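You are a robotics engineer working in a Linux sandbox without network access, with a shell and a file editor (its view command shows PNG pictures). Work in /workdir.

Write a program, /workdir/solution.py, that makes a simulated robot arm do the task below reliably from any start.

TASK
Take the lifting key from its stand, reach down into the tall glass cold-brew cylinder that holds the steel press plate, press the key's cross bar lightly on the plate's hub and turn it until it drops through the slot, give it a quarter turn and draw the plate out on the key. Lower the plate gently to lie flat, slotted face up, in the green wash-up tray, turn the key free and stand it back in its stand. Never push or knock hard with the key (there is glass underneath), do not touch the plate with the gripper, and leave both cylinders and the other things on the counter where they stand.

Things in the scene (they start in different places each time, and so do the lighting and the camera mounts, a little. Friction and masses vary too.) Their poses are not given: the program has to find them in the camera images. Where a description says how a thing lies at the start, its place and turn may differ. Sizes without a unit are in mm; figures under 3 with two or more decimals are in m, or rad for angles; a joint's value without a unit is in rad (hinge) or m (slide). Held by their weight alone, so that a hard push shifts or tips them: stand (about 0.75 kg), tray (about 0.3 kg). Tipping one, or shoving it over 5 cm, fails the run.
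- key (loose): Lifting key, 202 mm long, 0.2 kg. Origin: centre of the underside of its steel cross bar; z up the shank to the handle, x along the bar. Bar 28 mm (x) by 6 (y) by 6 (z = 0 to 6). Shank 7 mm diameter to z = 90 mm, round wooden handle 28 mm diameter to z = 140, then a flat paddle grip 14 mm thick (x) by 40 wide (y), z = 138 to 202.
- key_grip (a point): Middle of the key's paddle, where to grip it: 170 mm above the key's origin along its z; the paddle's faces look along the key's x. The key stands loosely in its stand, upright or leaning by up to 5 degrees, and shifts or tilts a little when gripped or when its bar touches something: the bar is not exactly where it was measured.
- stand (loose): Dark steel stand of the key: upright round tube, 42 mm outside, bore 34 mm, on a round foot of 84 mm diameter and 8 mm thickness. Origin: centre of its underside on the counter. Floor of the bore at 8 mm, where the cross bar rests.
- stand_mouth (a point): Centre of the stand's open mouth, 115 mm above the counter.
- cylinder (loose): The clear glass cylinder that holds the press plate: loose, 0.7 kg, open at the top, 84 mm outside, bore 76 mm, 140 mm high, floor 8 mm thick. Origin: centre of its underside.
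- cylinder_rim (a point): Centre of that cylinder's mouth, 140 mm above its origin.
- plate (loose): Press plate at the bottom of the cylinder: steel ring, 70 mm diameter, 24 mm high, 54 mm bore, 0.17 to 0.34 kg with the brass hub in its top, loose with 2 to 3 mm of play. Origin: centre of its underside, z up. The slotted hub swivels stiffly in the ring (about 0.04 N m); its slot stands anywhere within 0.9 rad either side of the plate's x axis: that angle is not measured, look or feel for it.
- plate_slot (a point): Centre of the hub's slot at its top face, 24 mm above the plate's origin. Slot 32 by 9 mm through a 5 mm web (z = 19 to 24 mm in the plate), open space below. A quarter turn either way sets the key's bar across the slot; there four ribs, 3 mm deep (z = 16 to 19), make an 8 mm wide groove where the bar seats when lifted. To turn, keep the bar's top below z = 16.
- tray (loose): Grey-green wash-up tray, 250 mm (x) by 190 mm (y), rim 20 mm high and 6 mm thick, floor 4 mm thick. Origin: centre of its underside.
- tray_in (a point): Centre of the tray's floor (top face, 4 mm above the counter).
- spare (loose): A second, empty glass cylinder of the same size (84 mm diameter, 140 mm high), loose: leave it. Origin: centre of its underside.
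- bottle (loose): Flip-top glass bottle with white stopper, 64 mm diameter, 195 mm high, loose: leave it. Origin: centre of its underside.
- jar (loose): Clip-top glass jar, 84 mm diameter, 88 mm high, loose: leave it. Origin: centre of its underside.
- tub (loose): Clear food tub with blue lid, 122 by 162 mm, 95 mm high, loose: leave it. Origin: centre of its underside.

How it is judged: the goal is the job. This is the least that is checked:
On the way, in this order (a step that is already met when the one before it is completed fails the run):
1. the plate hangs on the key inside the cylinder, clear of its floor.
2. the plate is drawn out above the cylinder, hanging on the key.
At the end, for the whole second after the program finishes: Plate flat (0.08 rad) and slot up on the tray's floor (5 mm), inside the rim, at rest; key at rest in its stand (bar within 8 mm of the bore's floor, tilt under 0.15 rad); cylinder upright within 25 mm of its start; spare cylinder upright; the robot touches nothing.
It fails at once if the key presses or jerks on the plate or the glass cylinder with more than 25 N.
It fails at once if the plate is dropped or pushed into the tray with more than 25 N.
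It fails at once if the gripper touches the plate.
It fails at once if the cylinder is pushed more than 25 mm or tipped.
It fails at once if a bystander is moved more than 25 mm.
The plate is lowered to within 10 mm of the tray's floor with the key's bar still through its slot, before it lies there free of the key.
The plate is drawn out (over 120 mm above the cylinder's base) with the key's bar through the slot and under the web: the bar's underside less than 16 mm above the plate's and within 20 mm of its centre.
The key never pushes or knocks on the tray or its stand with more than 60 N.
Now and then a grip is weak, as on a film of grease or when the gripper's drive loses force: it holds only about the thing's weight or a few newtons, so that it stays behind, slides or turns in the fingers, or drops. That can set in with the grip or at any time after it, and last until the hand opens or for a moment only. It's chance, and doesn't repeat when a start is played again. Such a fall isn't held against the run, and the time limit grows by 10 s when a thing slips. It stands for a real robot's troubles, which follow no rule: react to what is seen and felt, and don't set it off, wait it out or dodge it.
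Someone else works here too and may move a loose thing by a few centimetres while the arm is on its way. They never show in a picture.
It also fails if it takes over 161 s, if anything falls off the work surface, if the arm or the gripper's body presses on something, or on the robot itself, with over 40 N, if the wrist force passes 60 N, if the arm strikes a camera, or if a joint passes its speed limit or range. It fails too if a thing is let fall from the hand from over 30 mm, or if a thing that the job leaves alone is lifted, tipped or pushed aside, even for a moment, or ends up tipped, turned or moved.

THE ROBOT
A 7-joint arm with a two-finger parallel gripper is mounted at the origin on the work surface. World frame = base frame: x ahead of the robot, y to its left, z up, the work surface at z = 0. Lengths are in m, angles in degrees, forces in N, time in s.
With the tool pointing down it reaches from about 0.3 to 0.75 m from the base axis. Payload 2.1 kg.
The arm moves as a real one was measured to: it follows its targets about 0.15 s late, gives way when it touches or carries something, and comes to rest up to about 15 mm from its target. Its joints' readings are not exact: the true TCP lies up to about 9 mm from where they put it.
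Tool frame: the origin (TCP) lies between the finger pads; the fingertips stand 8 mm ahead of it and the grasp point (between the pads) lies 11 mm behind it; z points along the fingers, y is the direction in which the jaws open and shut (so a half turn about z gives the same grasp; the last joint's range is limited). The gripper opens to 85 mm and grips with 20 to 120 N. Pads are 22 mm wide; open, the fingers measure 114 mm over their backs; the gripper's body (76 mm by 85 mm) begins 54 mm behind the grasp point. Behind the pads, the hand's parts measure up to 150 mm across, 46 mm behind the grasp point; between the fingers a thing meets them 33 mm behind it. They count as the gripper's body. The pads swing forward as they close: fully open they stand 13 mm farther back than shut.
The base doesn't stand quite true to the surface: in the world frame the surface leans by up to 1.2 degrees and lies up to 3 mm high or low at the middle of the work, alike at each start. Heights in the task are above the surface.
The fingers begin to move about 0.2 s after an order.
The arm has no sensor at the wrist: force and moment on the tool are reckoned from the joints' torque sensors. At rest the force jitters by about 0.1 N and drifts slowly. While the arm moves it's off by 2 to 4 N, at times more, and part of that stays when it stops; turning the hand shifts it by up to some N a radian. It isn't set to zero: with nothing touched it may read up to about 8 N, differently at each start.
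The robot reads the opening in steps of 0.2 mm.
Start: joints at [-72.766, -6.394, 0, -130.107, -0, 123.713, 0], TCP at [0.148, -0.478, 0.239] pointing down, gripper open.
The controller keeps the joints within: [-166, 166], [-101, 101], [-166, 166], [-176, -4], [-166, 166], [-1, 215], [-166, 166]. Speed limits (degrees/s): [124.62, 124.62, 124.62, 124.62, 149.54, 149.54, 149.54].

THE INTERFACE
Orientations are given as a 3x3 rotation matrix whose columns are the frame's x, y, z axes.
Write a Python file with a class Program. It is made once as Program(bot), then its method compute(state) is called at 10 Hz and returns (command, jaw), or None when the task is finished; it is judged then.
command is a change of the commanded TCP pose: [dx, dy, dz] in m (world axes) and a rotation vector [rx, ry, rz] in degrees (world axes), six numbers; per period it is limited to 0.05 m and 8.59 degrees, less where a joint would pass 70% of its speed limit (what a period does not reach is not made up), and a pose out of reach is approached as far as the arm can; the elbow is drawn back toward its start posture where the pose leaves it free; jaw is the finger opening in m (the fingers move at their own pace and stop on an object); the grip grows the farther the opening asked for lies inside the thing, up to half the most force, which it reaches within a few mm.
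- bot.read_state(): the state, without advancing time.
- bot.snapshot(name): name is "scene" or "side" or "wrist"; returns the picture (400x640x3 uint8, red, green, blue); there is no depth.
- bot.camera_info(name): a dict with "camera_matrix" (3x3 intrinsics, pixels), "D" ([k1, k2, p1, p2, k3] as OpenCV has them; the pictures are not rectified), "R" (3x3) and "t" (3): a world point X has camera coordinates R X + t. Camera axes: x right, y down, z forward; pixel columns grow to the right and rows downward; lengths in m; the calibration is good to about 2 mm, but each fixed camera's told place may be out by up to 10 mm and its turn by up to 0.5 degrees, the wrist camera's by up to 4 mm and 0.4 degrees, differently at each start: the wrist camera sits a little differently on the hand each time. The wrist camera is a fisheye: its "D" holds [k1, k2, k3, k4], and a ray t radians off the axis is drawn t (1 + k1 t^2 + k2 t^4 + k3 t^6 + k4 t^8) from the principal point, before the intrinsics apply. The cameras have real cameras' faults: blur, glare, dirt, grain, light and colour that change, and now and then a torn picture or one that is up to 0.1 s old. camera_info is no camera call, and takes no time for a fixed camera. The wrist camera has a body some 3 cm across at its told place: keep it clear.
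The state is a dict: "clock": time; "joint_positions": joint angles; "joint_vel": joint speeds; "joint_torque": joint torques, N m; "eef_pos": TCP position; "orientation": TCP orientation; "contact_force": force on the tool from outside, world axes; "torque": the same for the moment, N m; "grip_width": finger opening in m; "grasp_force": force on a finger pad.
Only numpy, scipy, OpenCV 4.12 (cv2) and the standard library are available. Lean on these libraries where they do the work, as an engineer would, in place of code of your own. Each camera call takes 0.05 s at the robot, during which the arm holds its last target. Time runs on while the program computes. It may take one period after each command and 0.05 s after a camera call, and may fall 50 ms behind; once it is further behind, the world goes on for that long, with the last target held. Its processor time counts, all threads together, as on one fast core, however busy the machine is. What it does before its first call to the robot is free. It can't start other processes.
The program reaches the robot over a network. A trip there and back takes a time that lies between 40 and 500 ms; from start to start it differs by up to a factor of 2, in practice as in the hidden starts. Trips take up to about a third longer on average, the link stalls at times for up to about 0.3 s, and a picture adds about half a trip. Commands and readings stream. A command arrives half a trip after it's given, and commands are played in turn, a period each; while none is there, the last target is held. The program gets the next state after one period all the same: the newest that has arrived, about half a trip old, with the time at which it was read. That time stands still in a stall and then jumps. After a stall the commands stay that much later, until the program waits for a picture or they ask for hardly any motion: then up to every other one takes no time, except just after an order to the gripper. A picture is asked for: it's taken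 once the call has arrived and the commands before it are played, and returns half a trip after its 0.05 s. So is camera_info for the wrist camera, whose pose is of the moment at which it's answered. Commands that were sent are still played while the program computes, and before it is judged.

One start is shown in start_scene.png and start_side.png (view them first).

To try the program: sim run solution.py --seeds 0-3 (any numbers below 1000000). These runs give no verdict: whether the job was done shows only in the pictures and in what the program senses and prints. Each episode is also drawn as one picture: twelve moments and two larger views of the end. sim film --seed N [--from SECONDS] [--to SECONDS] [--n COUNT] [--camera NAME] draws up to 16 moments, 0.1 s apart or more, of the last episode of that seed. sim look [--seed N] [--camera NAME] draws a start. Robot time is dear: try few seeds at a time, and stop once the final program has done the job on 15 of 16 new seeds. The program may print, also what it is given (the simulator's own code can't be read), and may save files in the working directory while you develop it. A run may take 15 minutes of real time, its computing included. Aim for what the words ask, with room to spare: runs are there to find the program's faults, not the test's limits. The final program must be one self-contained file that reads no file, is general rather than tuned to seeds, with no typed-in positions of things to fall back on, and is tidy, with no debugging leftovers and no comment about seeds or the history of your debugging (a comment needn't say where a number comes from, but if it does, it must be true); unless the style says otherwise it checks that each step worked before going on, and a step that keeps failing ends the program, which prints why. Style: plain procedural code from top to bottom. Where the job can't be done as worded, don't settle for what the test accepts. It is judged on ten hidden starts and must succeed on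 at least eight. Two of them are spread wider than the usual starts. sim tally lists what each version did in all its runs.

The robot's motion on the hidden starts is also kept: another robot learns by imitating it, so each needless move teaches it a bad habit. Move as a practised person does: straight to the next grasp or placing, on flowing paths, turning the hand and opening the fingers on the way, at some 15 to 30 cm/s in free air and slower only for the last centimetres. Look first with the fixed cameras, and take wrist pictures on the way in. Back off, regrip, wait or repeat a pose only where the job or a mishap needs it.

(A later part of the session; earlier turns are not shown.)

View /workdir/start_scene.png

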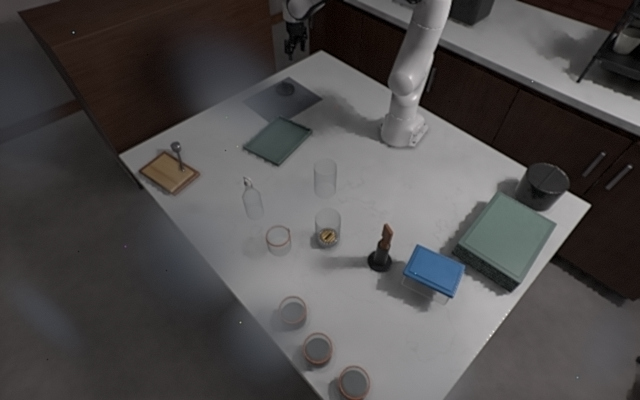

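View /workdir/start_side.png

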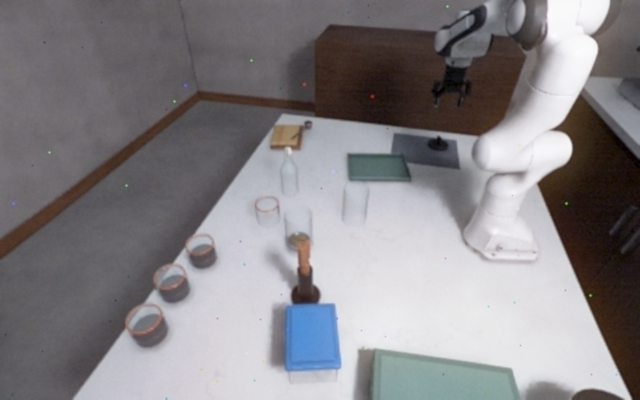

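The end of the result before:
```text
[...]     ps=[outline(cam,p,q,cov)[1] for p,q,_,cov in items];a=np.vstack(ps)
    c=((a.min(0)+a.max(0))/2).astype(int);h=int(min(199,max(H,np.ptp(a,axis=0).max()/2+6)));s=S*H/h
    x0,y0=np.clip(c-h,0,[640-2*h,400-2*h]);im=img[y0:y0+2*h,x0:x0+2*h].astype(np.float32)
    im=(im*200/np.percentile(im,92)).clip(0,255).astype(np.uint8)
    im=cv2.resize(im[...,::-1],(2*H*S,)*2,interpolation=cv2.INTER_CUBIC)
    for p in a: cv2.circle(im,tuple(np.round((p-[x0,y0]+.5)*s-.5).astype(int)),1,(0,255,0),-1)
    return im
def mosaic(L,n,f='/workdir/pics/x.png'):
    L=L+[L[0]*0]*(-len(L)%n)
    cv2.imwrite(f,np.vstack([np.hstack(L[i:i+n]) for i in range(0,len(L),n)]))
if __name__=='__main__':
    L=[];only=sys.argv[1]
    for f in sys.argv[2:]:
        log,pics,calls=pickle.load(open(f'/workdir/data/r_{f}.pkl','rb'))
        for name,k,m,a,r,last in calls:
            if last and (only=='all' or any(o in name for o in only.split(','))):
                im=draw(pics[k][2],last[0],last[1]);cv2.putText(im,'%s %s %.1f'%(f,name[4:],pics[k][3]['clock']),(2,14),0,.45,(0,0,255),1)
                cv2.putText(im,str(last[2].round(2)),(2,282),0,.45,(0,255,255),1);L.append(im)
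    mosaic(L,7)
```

```bash
cd /workdir && tail -n 230 dev/runs.log | cut -c1-220
```

```text
    49.7 the stand [471.6 216.6  -3.5   0.   -6.  -37.9] True err [-9.   4.1 -3.2  9.4 13.6  0. ]
    51.9 mouth True [ 0.4 -0.7  1.2 -5.1 -2.5  8.8] 1.221
    54.3 floor True [-0.1  0.2  4.3 -1.2 -1.  10.2] 5.085
    57.2 the key in its stand [470.3 218.3  -2.5   0.  -20.2 -35.7] [ 465.2  212.8    5.5 3252.7  -72.4   -2.7] True err [ 5.4 -0.4  3.4  3.5 -6.6 -6.9]
    Done.
seed 6: ran (85.08 s, 4.3 s of it while the program computed)
  peaks (forces smoothed over 0.04 s; joint_speed as a share of its limit): {'wrist_N': 6.6, 'joint_speed': 0.42}
  printed:
    /workdir/data/r_21258.pkl
    8.6 the key in its stand [496.8 355.1   2.6   0.  -14.9 -46.1] [497.  353.2  10.6  22.8 -29.  -52.4] True err [ 4.1  5.3 -3.1 -3.6 22.6 -7.6]
    11.2 grip [ -5.1  -5.5  -0.2  -3.2 -13.4  16. ] 0.013 58.256
    15.3 in hand [ -0.5   5.3  -1.3   0.  -19.3  -7. ] 0.865
    15.3 the hub [620.4  62.3  25.9 832.8 -14.9 -46.1] True err [-13.3   2.2   0.8   8.6 -18.6 -10.5]
    20.0 the hub [  621.3    59.7    26.7 -2334.    -14.9   -46.1] True err [-0.8  1.1 -3.4  1.4 -7.4 13.1]
    22.2 feel [-0.   1.3  6.4 -3.4  5.7 -1. ] 4.604
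    24.8 dropped True [-0.6  0.3  4.1 -2.3 20.1  4.8] -2.384
    28.3 the slot [  620.5    64.7    30.1 -2323.    -14.9   -46.1] True err [ 1.5  1.9 -1.4 -1.5 29.3  6.3]
    28.6 miss along/across 0.078 -2.729 -89.132
    32.0 homed [  0.2  -1.6   1.   11.1 -13.5  -6.9]
    34.5 in hand [  0.    0.7  -2.5   0.  -25.5  -6. ] 0.627
    34.5 slid? [ -0.    0.8  -7.3   0.  -35.8  -0.9] 0.765
    34.5 the plate askew [  620.7    66.6    42.2 -2267.    -19.7   -24.5] True err [ -4.9  -4.1  -9.9  -3.9 -26.7   2.2]
    35.3 in key frame [-0.4  7.8 11.   0.   0.   0. ]
    The grip is weak: taking a fresh one.
    39.0 feel [ 2.1  0.   5.6 -6.  -3.3 -4.7] 6.86
    41.2 grip [ 1.3  0.2  3.1 -1.7 -2.4 -0.1] 0.013 53.316
    44.4 in hand [  0.3  -0.5  -3.4   0.  -21.5  -2.8] 0.663
    44.4 slid? [  0.6  -0.5   0.8   0.   -7.4 -10.7] 0.673
    44.4 the slot [  616.9    68.5    32.7 -2398.6   -14.9   -46.1] True err [-1.4  2.3 -2.4 -6.5 24.2 10. ]
    45.5 miss along/across 0.631 -2.588 -93.967
    49.5 homed [ -1.6  -0.7   1.2  -6.9 -10.3  -8.9]
    52.0 the plate seated [  619.3    68.7    49.9 -2358.1   -10.2   -46.2] True err [  4.9  -0.   -4.8  21.8 -13.8  -5.2]
    52.1 in key frame [-1.8 -1.5 11.1  0.   0.   0. ]
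    57.0 the tray [ 583.1 -348.3    6.6 2876.5    0.     0. ] True err [-1.7  3.8 -2.  10.1 -0.7 -2.1]
    57.1 hanging [  -3.2    0.5   11.  1537.9    0.     0. ] True
    59.9 feel [ 2.3  2.7  1.9 -3.  12.9 -3.4] 0.591
    61.0 feel [ 1.6  1.2  4.5 -3.6 15.1 -6.1] 2.794
    61.8 feel [ 1.5  1.1  8.3 -1.6 15.6 -6.3] 5.135
    65.1 the slot [ 582.9 -347.5   25.   765.9  -14.9  -46.1] True err [-0.  -3.1 -1.9  8.  -8.   0.1]
    65.3 miss along/across 0.771 3.162 179.618
    67.8 homed [ 1.2 -0.4  1.  -7.4 16.8 -2.6]
    70.1 the plate resting [ 581.7 -347.8   21.2  792.   -14.9  -46.1] True err [-3.3  3.6  1.2  6.9 19.4 -3.3]
    75.6 the stand [502.3 355.1   3.    0.   -6.8 -43. ] True err [ -6.7  -3.1  -4.6 -28.9  -5.4   3. ]
    78.0 mouth True [ 0.5 -1.9  2.6 -4.1 -3.2  4. ] 1.509
    80.4 floor True [ -0.6  -0.3   5.3   9.8 -15.1  -2. ] 2.657
    83.3 the key in its stand [500.8 357.6   7.7   0.  -21.5 -46.2] [499.5 352.9  15.7 413.8 -68.6 -46.8] True err [ 4.8 -0.1  6.6  0.1 -8.2 -7.3]
    Done.
seed 7: ran (68.68 s, 2.34 s of it while the program computed)
  peaks (forces smoothed over 0.04 s; joint_speed as a share of its limit): {'wrist_N': 10.89, 'joint_speed': 0.45}
  printed:
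    /workdir/data/r_21261.pkl
    7.5 the key in its stand [523.3 162.   -1.4   0.   -3.4 -33.6] [ 521.2  159.6    6.6 2584.4  -27.9  -23.1] True err [ 1.1  3.2 -3.1 -6.2 16.9 -2.5]
    10.2 grip [-1.8 -1.9 -0.2  0.5 -5.7  9.1] 0.013 58.265
    13.7 in hand [ 0.   9.1  0.   0.  28.   6.1] 0.904
    13.7 the hub [ 591.9   42.8   27.1 1389.9   -3.4  -33.6] True err [ -3.1   9.7   0.1  -4.5 -24.3  -1.9]
    16.7 the hub [  590.2    44.1    27.7 -1768.6    -3.4   -33.6] True err [ 2.  -1.7 -0.5  0.1 -2.8 -0.6]
    18.7 feel [ 0.7  0.8  6.3  0.2  0.4 -1.5] 6.209
    21.2 dropped True [-2.3 -0.9  2.7  0.1  0.6 -5.2] 2.121
    24.7 the slot [  585.5    43.1    30.9 -1703.8    -3.4   -33.6] True err [-1.9  0.2 -0.2 -0.4  1.7  9.4]
    24.9 miss along/across 1.418 -1.599 93.676
    28.1 homed [0.5 0.2 1.  6.9 6.4 0.9]
    30.5 the plate askew [  582.5    41.3    51.3 -1773.8     6.7   -27.3] True err [ -2.2   1.   -1.6 -14.9  11.2  -2.4]
    30.6 in key frame [ 0.3  2.8 11.   0.   0.   0. ]
    32.8 the slot [  583.6    44.     30.9 -1586.5    -3.4   -33.6] True err [-0.5 -0.1  1.9  5.7 11.3 -6.6]
    33.0 miss along/across -0.994 -1.382 96.392
    35.8 homed [ 1.5  0.3 -0.4 18.6  1.7  3.8]
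    38.3 the plate seated [  582.2    44.2    53.4 -1625.6     9.6   -27.2] True err [ -1.9   0.2   0.5 -26.3   2.9   4.2]
    38.4 in key frame [-0.5 -0.8 11.   0.   0.   0. ]
    43.0 the tray [ 442.2 -299.3   -2.7   29.1    0.     0. ] True err [ -7.6  -1.5   0.2  23.4 -13.1  -6.3]
    43.1 hanging [   0.6    0.4   11.  1595.2    0.     0. ] True
    45.9 feel [ 3.2 -1.5  2.6 -5.8 -0.   6.8] 7.093
    46.8 feel [ 3.3 -1.5  6.5 -7.2  1.4  5.7] 8.291
    50.2 in hand [ 0.3 12.2  0.5  0.  59.4  3. ] 0.654
    50.2 the slot [  444.4  -297.6    21.6 -1606.5    -3.4   -33.6] True err [-0.   1.2 -3.9 -0.   8.2  3.2]
    50.6 miss along/across -1.866 -1.214 0.32
    51.9 homed [ 1.1 -0.5 -1.9 -0.6 -0.  -1.4]
    54.1 the plate resting [  444.9  -298.8    18.5 -1616.9    -3.4   -33.6] True err [-0.5  1.3  2.5 -0.3  2.7 -1.9]
    59.0 the stand [531.8 155.1  -0.6   0.   -8.7 -38.5] True err [-9.8  2.8 -3.6 14.2  7.3  2.5]
    61.4 mouth True [ -1.   -0.6   3.  -15.5  -2.6   7.8] 0.797
    63.8 floor True [-0.5  0.2  6.6 14.4 -1.8 11.9] 2.016
    67.0 the key in its stand [530.6 157.4  -0.7   0.  -30.8 -35.3] [532.5 155.5   7.3 292.2 -55.  -55.9] True err [  5.2  -1.8   3.8   3.2 -10.   -5.5]
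    Done.
4 run
seed 4: ran (62.41 s, 2.92 s of it while the program computed)
  peaks (forces smoothed over 0.04 s; joint_speed as a share of its limit): {'wrist_N': 6.74, 'joint_speed': 0.57}
  printed:
    /workdir/data/r_26696.pkl
    7.5 the key in its stand [672.5  79.7  -3.2   0.  -11.1 -16.3] [671.5  83.1   4.8 405.5  12.  -15. ] True err [  7.3  -1.6  -4.2 -23.7   1.2 -18.7]
    10.2 grip [ -5.8  -1.4  -0.1 -17.3 -10.7  18.1] 0.013 58.619
    13.7 in hand [-1.9  0.6  1.4  0.  -2.8 12. ] 0.864
    13.7 the hub [  504.8    64.2    19.5 -1064.1   -11.1   -16.3] True err [ -1.3  -2.5   3.6   7.7 -13.9   8.9]
    17.1 the hub [  506.3    65.6    22.7 -1037.2   -11.1   -16.3] True err [  3.1   2.5  -2.  -11.4   9.6   3.7]
    18.9 feel [ 0.1  1.2  5.2  1.2  0.7 -2.6] 4.08
    21.1 dropped True [-0.5 -0.2  2.3  0.6  1.7 -7.4] 0.578
    24.6 the slot [  503.8    68.8    25.9 -1019.7   -11.1   -16.3] True err [ -0.3   0.4  -1.   -2.3   5.5 -11. ]
    25.1 miss along/across -2.793 0.319 -87.581
    28.7 homed [-0.8  0.3  1.9  4.  -2.3 12.5]
    31.3 the plate seated [  505.6    68.7    42.9 -1013.5     0.2    -5.4] True err [ 1.4 -0.3 -5.   2.1 -3.7 18.2]
    31.3 in key frame [ 0.5  0.1 11.   0.   0.   0. ]
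    36.6 the tray [ 530.7 -420.5   -5.9   15.6    0.     0. ] True err [  0.8   7.5  -2.   -9.2   9.  -13.9]
    36.9 hanging [  -1.6    0.5   11.  1595.6    0.     0. ]
    39.6 feel [ 3.2  0.   5.3 -0.5  9.3 -3. ] 7.641
    43.0 the slot [ 531.4 -420.3   20.3  956.6  -11.1  -16.3] True err [-1.9 -3.3 -3.7  3.8 -8.4  7.6]
    43.3 miss along/across 2.572 2.537 179.419
    45.5 homed [ 1.6  0.   0.6 -5.5 14.1 -6.7]
    47.6 the plate resting [ 530.3 -421.5   17.   954.6  -11.1  -16.3] True err [-1.4  2.1  1.8  4.3 16.  -8.4]
    52.6 the stand [669.9  78.6  -2.4   0.    0.6 -13.2] True err [-6.9 -1.8 -4.1 -2.5 -3.7  4.9]
    55.0 mouth True [  0.5  -4.3   1.6   1.7 -12.2   3.3] 0.747
    57.4 floor True [  0.4  -0.3   5.6   1.  -18.6   0.5] -1.237
    60.3 the key in its stand [670.1  80.7  -2.4   0.  -17.1 -11.4] [671.   77.6   5.6 110.2 -53.5 -27.2] True err [ 3.5 -0.9  3.7 -2.7 -4.1 -2.4]
    Done.
seed 8: ran (67.63 s, 2.23 s of it while the program computed)
  peaks (forces smoothed over 0.04 s; joint_speed as a share of its limit): {'wrist_N': 6.19, 'joint_speed': 0.44}; upsets: ['tray was moved 16 mm at 43.9 s']
  printed:
    /workdir/data/r_26693.pkl
    8.0 the key in its stand [533.6 286.6  -2.1   0.   10.7 -13.6] [ 532.   284.5    5.9 2539.7   -4.5   -4.2] True err [  7.4   6.3  -4.2 -19.4  23.1 -18.2]
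    11.0 grip [ -0.5  -2.9   0.5   1.9 -19.   23.7] 0.013 58.123
    14.4 in hand [-0.7  7.   1.6  0.  48.  12. ] 0.962
    14.4 the hub [  450.    170.7    21.  -1366.5    10.7   -13.6] True err [ -3.8   4.4   4.7  -7.   -4.6 -18.9]
    17.1 the hub [  449.    168.3    26.  -1388.6    10.7   -13.6] True err [ 1.2  0.3 -2.7 -0.4  1.1  6.3]
    18.9 feel [-0.   1.4  4.5 -0.1  1.4 -1.3] 3.924
    22.0 dropped False [-0.3 -1.7  3.8 -3.2 -4.4  6.4] -0.402
    23.2 the hub [  448.2   167.2    28.5 -1388.7    10.7   -13.6] True err [-0.6 -1.1  3.7 -1.8 -4.6  6.5]
    25.5 dropped False [-0.4 -0.6  3.7 -4.3 -5.7  6.4] -0.362
    26.6 the hub [  447.5   167.     28.5 -1438.1    10.7   -13.6] True err [-0.6 -0.2  3.7 -3.4 -5.7  6.4]
    27.8 dropped True [-1.9  0.   2.5 -5.5 -4.8  7.4] -0.052
    31.4 the slot [  444.2   165.8    28.5 -1352.8    10.7   -13.6] True err [ -4.8  -1.7  -0.1   4.1 -12.   24.5]
    31.6 miss along/across -0.113 1.577 94.664
    34.6 homed [  4.    1.2   0.9   3.2   4.4 -13.2]
    37.0 the plate seated [  444.2   165.9    49.2 -1355.9     6.2    -3.3] True err [ -1.3  -0.8  -1.3   3.6   6.4 -20.6]
    37.2 in key frame [-1.3 -0.6 11.   0.   0.   0. ]
    42.3 in hand [ 1.3 10.   2.8  0.  77.5  4.3] 0.879
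    42.3 the tray [ 406.3 -312.3   -2.7 2922.6    0.     0. ] True err [ -1.3   6.   -1.   13.7   7.1 -15.7]
    42.5 hanging [   0.3    0.3   11.  1566.5    0.     0. ]
    45.1 feel [ 2.6 -2.3  2.8 -0.3  0.8  6.6] 8.772
    48.4 the slot [  410.5  -311.1    20.7 -1357.     10.7   -13.6] True err [  2.8   3.6  -2.4 -12.5  34.2  -3.2]
    48.5 miss along/across -0.146 -1.182 -0.307
    50.7 homed [ 1.  -0.7  0.9 -0.3 -2.2 -5.4]
    52.9 the plate resting [  409.5  -311.2    19.1 -1388.9    10.7   -13.6] True err [ -1.4   1.7   1.3   0.8  -3.9 -11. ]
    58.2 the stand [540.  280.3  -0.6   0.   13.7 -25.6] True err [ -4.7  -8.1  -5.    2.5 -27.6  -4.9]
    60.5 mouth True [  0.7  -2.1   2.5 -10.4  -2.9   4. ] 0.937
    63.0 floor True [ 0.5 -0.5  4.8 -5.1 -8.2  1.1] 1.234
    65.9 the key in its stand [538.3 281.6  -0.3   0.   -2.7 -24.6] [541.4 277.8   7.7 483.7 -44.6 -64.1] True err [ 5.1 -1.2  3.9 26.1 -6.4 -5.2]
    Done.
seed 9: ran (58.95 s, 3.16 s of it while the program computed)
  peaks (forces smoothed over 0.04 s; joint_speed as a share of its limit): {'wrist_N': 9.06, 'joint_speed': 0.42}; upsets: ['tray was moved 22 mm at 35.8 s']
  printed:
    /workdir/data/r_26695.pkl
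    6.6 the key in its stand [424.9  20.4  -2.7   0.    8.6 -10.6] [425.   20.1   5.3  64.6   8.6 -12. ] False err [ 1.   0.9 -3.3 -8.8  9.  -1.6]
    7.9 the key in its stand [424.6  19.   -2.7   0.    5.9 -10.5] [424.7  18.7   5.3  64.6   6.2 -11.3] False err [ 1.   2.2 -3.  -5.6 13.  -1.7]
    9.0 the key in its stand [424.7  18.9  -2.9   0.    5.9 -10.7] [424.7  18.7   5.1  64.2   6.2 -11.3] True err [ 0.9  2.4 -3.  -0.8 14.  -1.3]
    11.4 grip [-0.8 -0.4 -0.  -1.9 -1.7  6.1] 0.013 58.25
    14.5 in hand [ -0.9   0.8  -0.8   0.  -20.3  -2.1] 0.889
    14.5 the hub [ 524.9  -59.2   24.8 1145.1    5.9  -10.7] True err [-3.   3.9 -1.3  0.1  2.2 -2.2]
    18.1 in hand [ -0.4   1.5  -2.1   0.  -19.6   4.7] 0.785
    18.1 the hub [  528.2   -56.     26.7 -2006.6     5.9   -10.7] True err [ 1.3 -0.8  0.9  2.7 -3.2  7.5]
    19.9 feel [ 0.7 -1.6  5.3 -1.6 -1.  -2.8] 1.447
    21.8 dropped True [ 0.4  0.5  2.1 10.6  0.1  6.8] -4.456
    25.0 the slot [  526.9   -56.1    30.  -1983.2     5.9   -10.7] True err [-0.5  0.  -0.2  2.  -2.   8.5]
    25.2 miss along/across 0.276 0.135 91.065
    27.9 homed [ 0.7  0.1  0.5  0.6 -0.   0.5]
    30.2 the plate seated [  526.6   -56.4    51.2 -1988.9     0.4     2.4] True err [-1.4  0.2 -0.7 -0.2 -0.4 -2.9]
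    30.3 in key frame [-1.1  0.1 11.   0.   0.   0. ]
    34.3 the tray [ 568.4 -318.7   -6.1  155.2    0.     0. ] True err [-11.3  -4.2  -1.9   9.8 -23.7  12. ]
    34.6 hanging [   0.7   -0.3   11.  1560.     0.     0. ]
    37.0 feel [ 2.2 -0.7  9.1  2.7  1.5  1.2] 9.366
    40.2 in hand [ 0.6  4.2 -1.8  0.  10.6 -7.1] 0.686
    40.2 the slot [  570.4  -319.1    26.  -2008.6     5.9   -10.7] True err [  1.    0.2  -3.7 -12.5  23.4  -7.8]
    40.5 miss along/across 0.399 -1.215 -0.709
    43.1 homed [  1.2  -1.4   0.6   0.6 -13.4   6.4]
    45.1 in hand [ -0.2   1.   -0.6   0.  -18.6   2.1] 0.79
    45.1 the plate resting [  570.8  -320.5    22.  -2027.7     5.9   -10.7] True err [ -3.8   0.7   1.7  -4.7 -18.5   6.6]
    49.6 in hand [  0.3   2.1  -2.2   0.  -11.5  -3. ] 0.771
    49.6 the stand [427.1  22.7  -2.1   0.   16.4 -13.6] True err [-5.5  3.8 -3.5 26.5 -2.3  2.5]
    52.0 mouth True [  0.1   2.7   3.9 -11.1   9.9   3.7] 1.21
    54.4 floor True [ 0.5 -1.1  4.  -0.3  9.1  3.3] 1.672
    57.0 the key in its stand [428.   20.5  -3.7   0.   20.  -16.1] [427.2  26.8   4.3   5.5  78.8 -14.4] True err [ 2.8  0.6  4.8 -1.3  0.9 -1.5]
    Done.
seed 10: ran (105.07 s, 12.65 s of it while the program computed)
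  peaks (forces smoothed over 0.04 s; joint_speed as a share of its limit): {'wrist_N': 26.9, 'joint_speed': 0.41}
  printed:
    /workdir/data/r_26698.pkl
    8.0 the key in its stand [513.3 170.5  -4.9   0.    7.  -22.7] [510.7 167.3   3.1 188.6 -23.2  -7.5] True err [-0.2  3.1 -3.  -6.6 16.8  1.5]
    10.9 grip [-2.9 -1.1  0.4 -0.5 -3.9  7.7] 0.013 58.103
    14.5 in hand [ 1.7 10.3  0.2  0.  42.2  7.2] 0.77
    14.5 the hub [502.1   2.8  20.4 328.9   7.  -22.7] True err [-9.3 15.3  1.1 -5.   2.2  2.8]
    19.9 the hub [  497.9    -4.8    21.8 -2902.2     7.    -22.7] True err [ -0.5   0.1  -1.6   7.  -16.2   5.8]
    21.8 feel [ 0.4  0.5  5.8 -5.2  4.9 -0.2] 5.746
    24.6 dropped False [ 2.2  0.2  5.9  2.6  9.2 -4.4] 2.494
    25.7 the hub [  499.     -3.6    25.7 -2868.2     7.    -22.7] True err [ 0.1 -0.4  5.9  3.1  9.4 -3.6]
    28.1 dropped False [ 0.4  0.2  5.9  2.2 10.7 -5.3] 2.563
    29.3 the hub [  499.4    -3.6    25.7 -2750.6     7.    -22.7] True err [ 0.4  0.2  5.9  2.8 10.7 -5.3]
    31.5 dropped False [-0.4  0.   5.8  2.8 11.  -5.3] 3.401
    32.7 the hub [  499.4    -3.8    25.7 -2787.3     7.    -22.7] True err [-0.3 -0.1  5.8  2.5 11.  -5. ]
    34.9 dropped False [ 0.2  0.2  5.6  3.8 11.5 -5.4] 2.852
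    36.0 the hub [  499.6    -3.5    25.7 -2728.6     7.    -22.7] True err [ 0.1  0.3  5.6  4.  11.5 -5.4]
    At 36.1 s: the bar does not drop through the slot.
    39.5 the hub [  497.7    -6.5    17.9 -2807.      7.    -22.7] True err [-6.9 -2.9 -2.4 -3.1  1.2  2.1]
    42.1 the hub [  497.6    -5.1    20.6 -2766.6     7.    -22.7] True err [ 0.2  0.9  1.3  3.   0.7 -1. ]
    43.9 feel [ 0.3 -0.9  6.6 -0.8 -0.1 -1.7] 4.646
    45.7 dropped True [  1.5   0.4   4.5 -98.9   0.7  -6. ] -0.505
    49.1 the slot [  501.      0.8    25.2 -2803.9     7.    -22.7] True err [ 1.7  5.8  2.2 -7.1 26.4 -1.7]
    49.3 miss along/across -0.843 1.557 -92.244
    52.2 homed [ 0.6 -0.6 -0.1 -7.  -0.9 -2. ]
    54.6 the plate seated [  500.2     0.3    46.6 -2800.7    34.4   -28.7] True err [-1.2  0.7 -0.6 -4.8  0.3 -3.3]
    54.7 in key frame [ 0.9  0.2 11.   0.   0.   0. ]
    58.7 the tray [ 387.7 -173.9  -26.  3029.3    0.     0. ] True err [ -8.4  -2.7  -1.  -13.6 -12.  -11.3]
    58.9 hanging [  -1.5   -1.1   11.  1579.2    0.     0. ]
    61.7 feel [ 6.6 -2.   6.9  9.4 -4.7  0.4] 9.941
    65.0 the slot [ 380.6 -171.5   11.5  411.7    7.   -22.7] True err [ -2.9   3.   -4.4 -12.   -2.7  24.4]
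    65.2 miss along/across -9.334 5.621 185.519
    68.1 homed [ 0.3  1.9  1.1 12.5  7.3 -7.9]
    70.3 in hand [ 0.9 13.   1.4  0.  42.9 14.3] 0.884
    70.3 the plate askew [ 383.3 -168.8   39.2  535.7    2.4  -18.3] True err [ 0.1 -2.3  0.7 -3.6 10.3 -8.9]
    The grip is weak: taking a fresh one.
    73.1 feel [  4.8  -5.5  23.7  -5.  -15.  -19.4] 26.317
    At 75.2 s: something is in the way.
    78.1 the key on the plate [ 364.3 -168.5   32.2  411.7    7.   -22.7] [ 362.5 -165.2   32.5 3434.7 -444.2 -254.6] False err [ -0.7   6.2 -16.8  -4.5  27.4  24.3]
    81.2 the key on the plate [ 364.3 -168.5   32.2  411.7    7.   -22.7] [ 363.2 -164.6   32.5 3432.5 -438.4 -255. ] False err [ -0.7   6.2 -16.8  -4.2  27.5  24.4]
    84.1 the key on the plate [ 364.3 -168.5   32.2  411.7    7.   -22.7] [ 361.9 -166.6   32.6 3438.8 -452.  -250.4] False err [ -0.7   6.2 -16.8  -3.9  27.5  24.4]
    At 84.1 s: cannot make out the key on the plate.
    90.2 the key in its stand [604.6 273.4  -4.6   0.   68.6 -69.8] [ 611.6  281.1    3.4 2363.3  141.4 -136.2] False err [-3.  -1.9 -0.3 -3.2  3.7 -0.2]
    91.4 the key in its stand [604.3 273.6  -4.9   0.   69.1 -68.9] [ 611.4  281.4    3.1 2450.2  142.8 -136.2] False err [-3.1 -1.7 -0.3 -2.6  3.7 -0.3]
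    92.8 the key in its stand [606.5 276.7  -4.6   0.   73.2 -74.3] [ 614.   285.3    3.4 2344.5  154.6 -144.9] False err [-3.1 -1.7 -0.3 -2.5  3.8 -0.3]
    At 92.8 s: cannot make out the key in its stand.
    96.6 the key on the plate [ 366.6 -169.9   32.2  411.7    7.   -22.7] [ 361.4 -173.2   32.4 3323.5 -252.7 -400.2] False err [  0.   -2.8   3.5 -21.1  -9.2  -2.6]
    99.4 the key on the plate [ 365.  -168.4   32.2  411.7    7.   -22.7] [ 359.1 -170.8   32.5 3306.4 -231.1 -386.5] False err [ -1.   -5.7   3.9 -19.  -17.3  -0.6]
    102.1 the key on the plate [ 364.9 -168.4   32.2  411.7    7.   -22.7] [ 360.2 -172.    32.2 3321.  -244.  -397.4] False err [ -2.2  -8.3   4.1 -16.9 -24.8   1.7]
    Stopped: the key stands neither in its stand nor on the plate.
4 run
```

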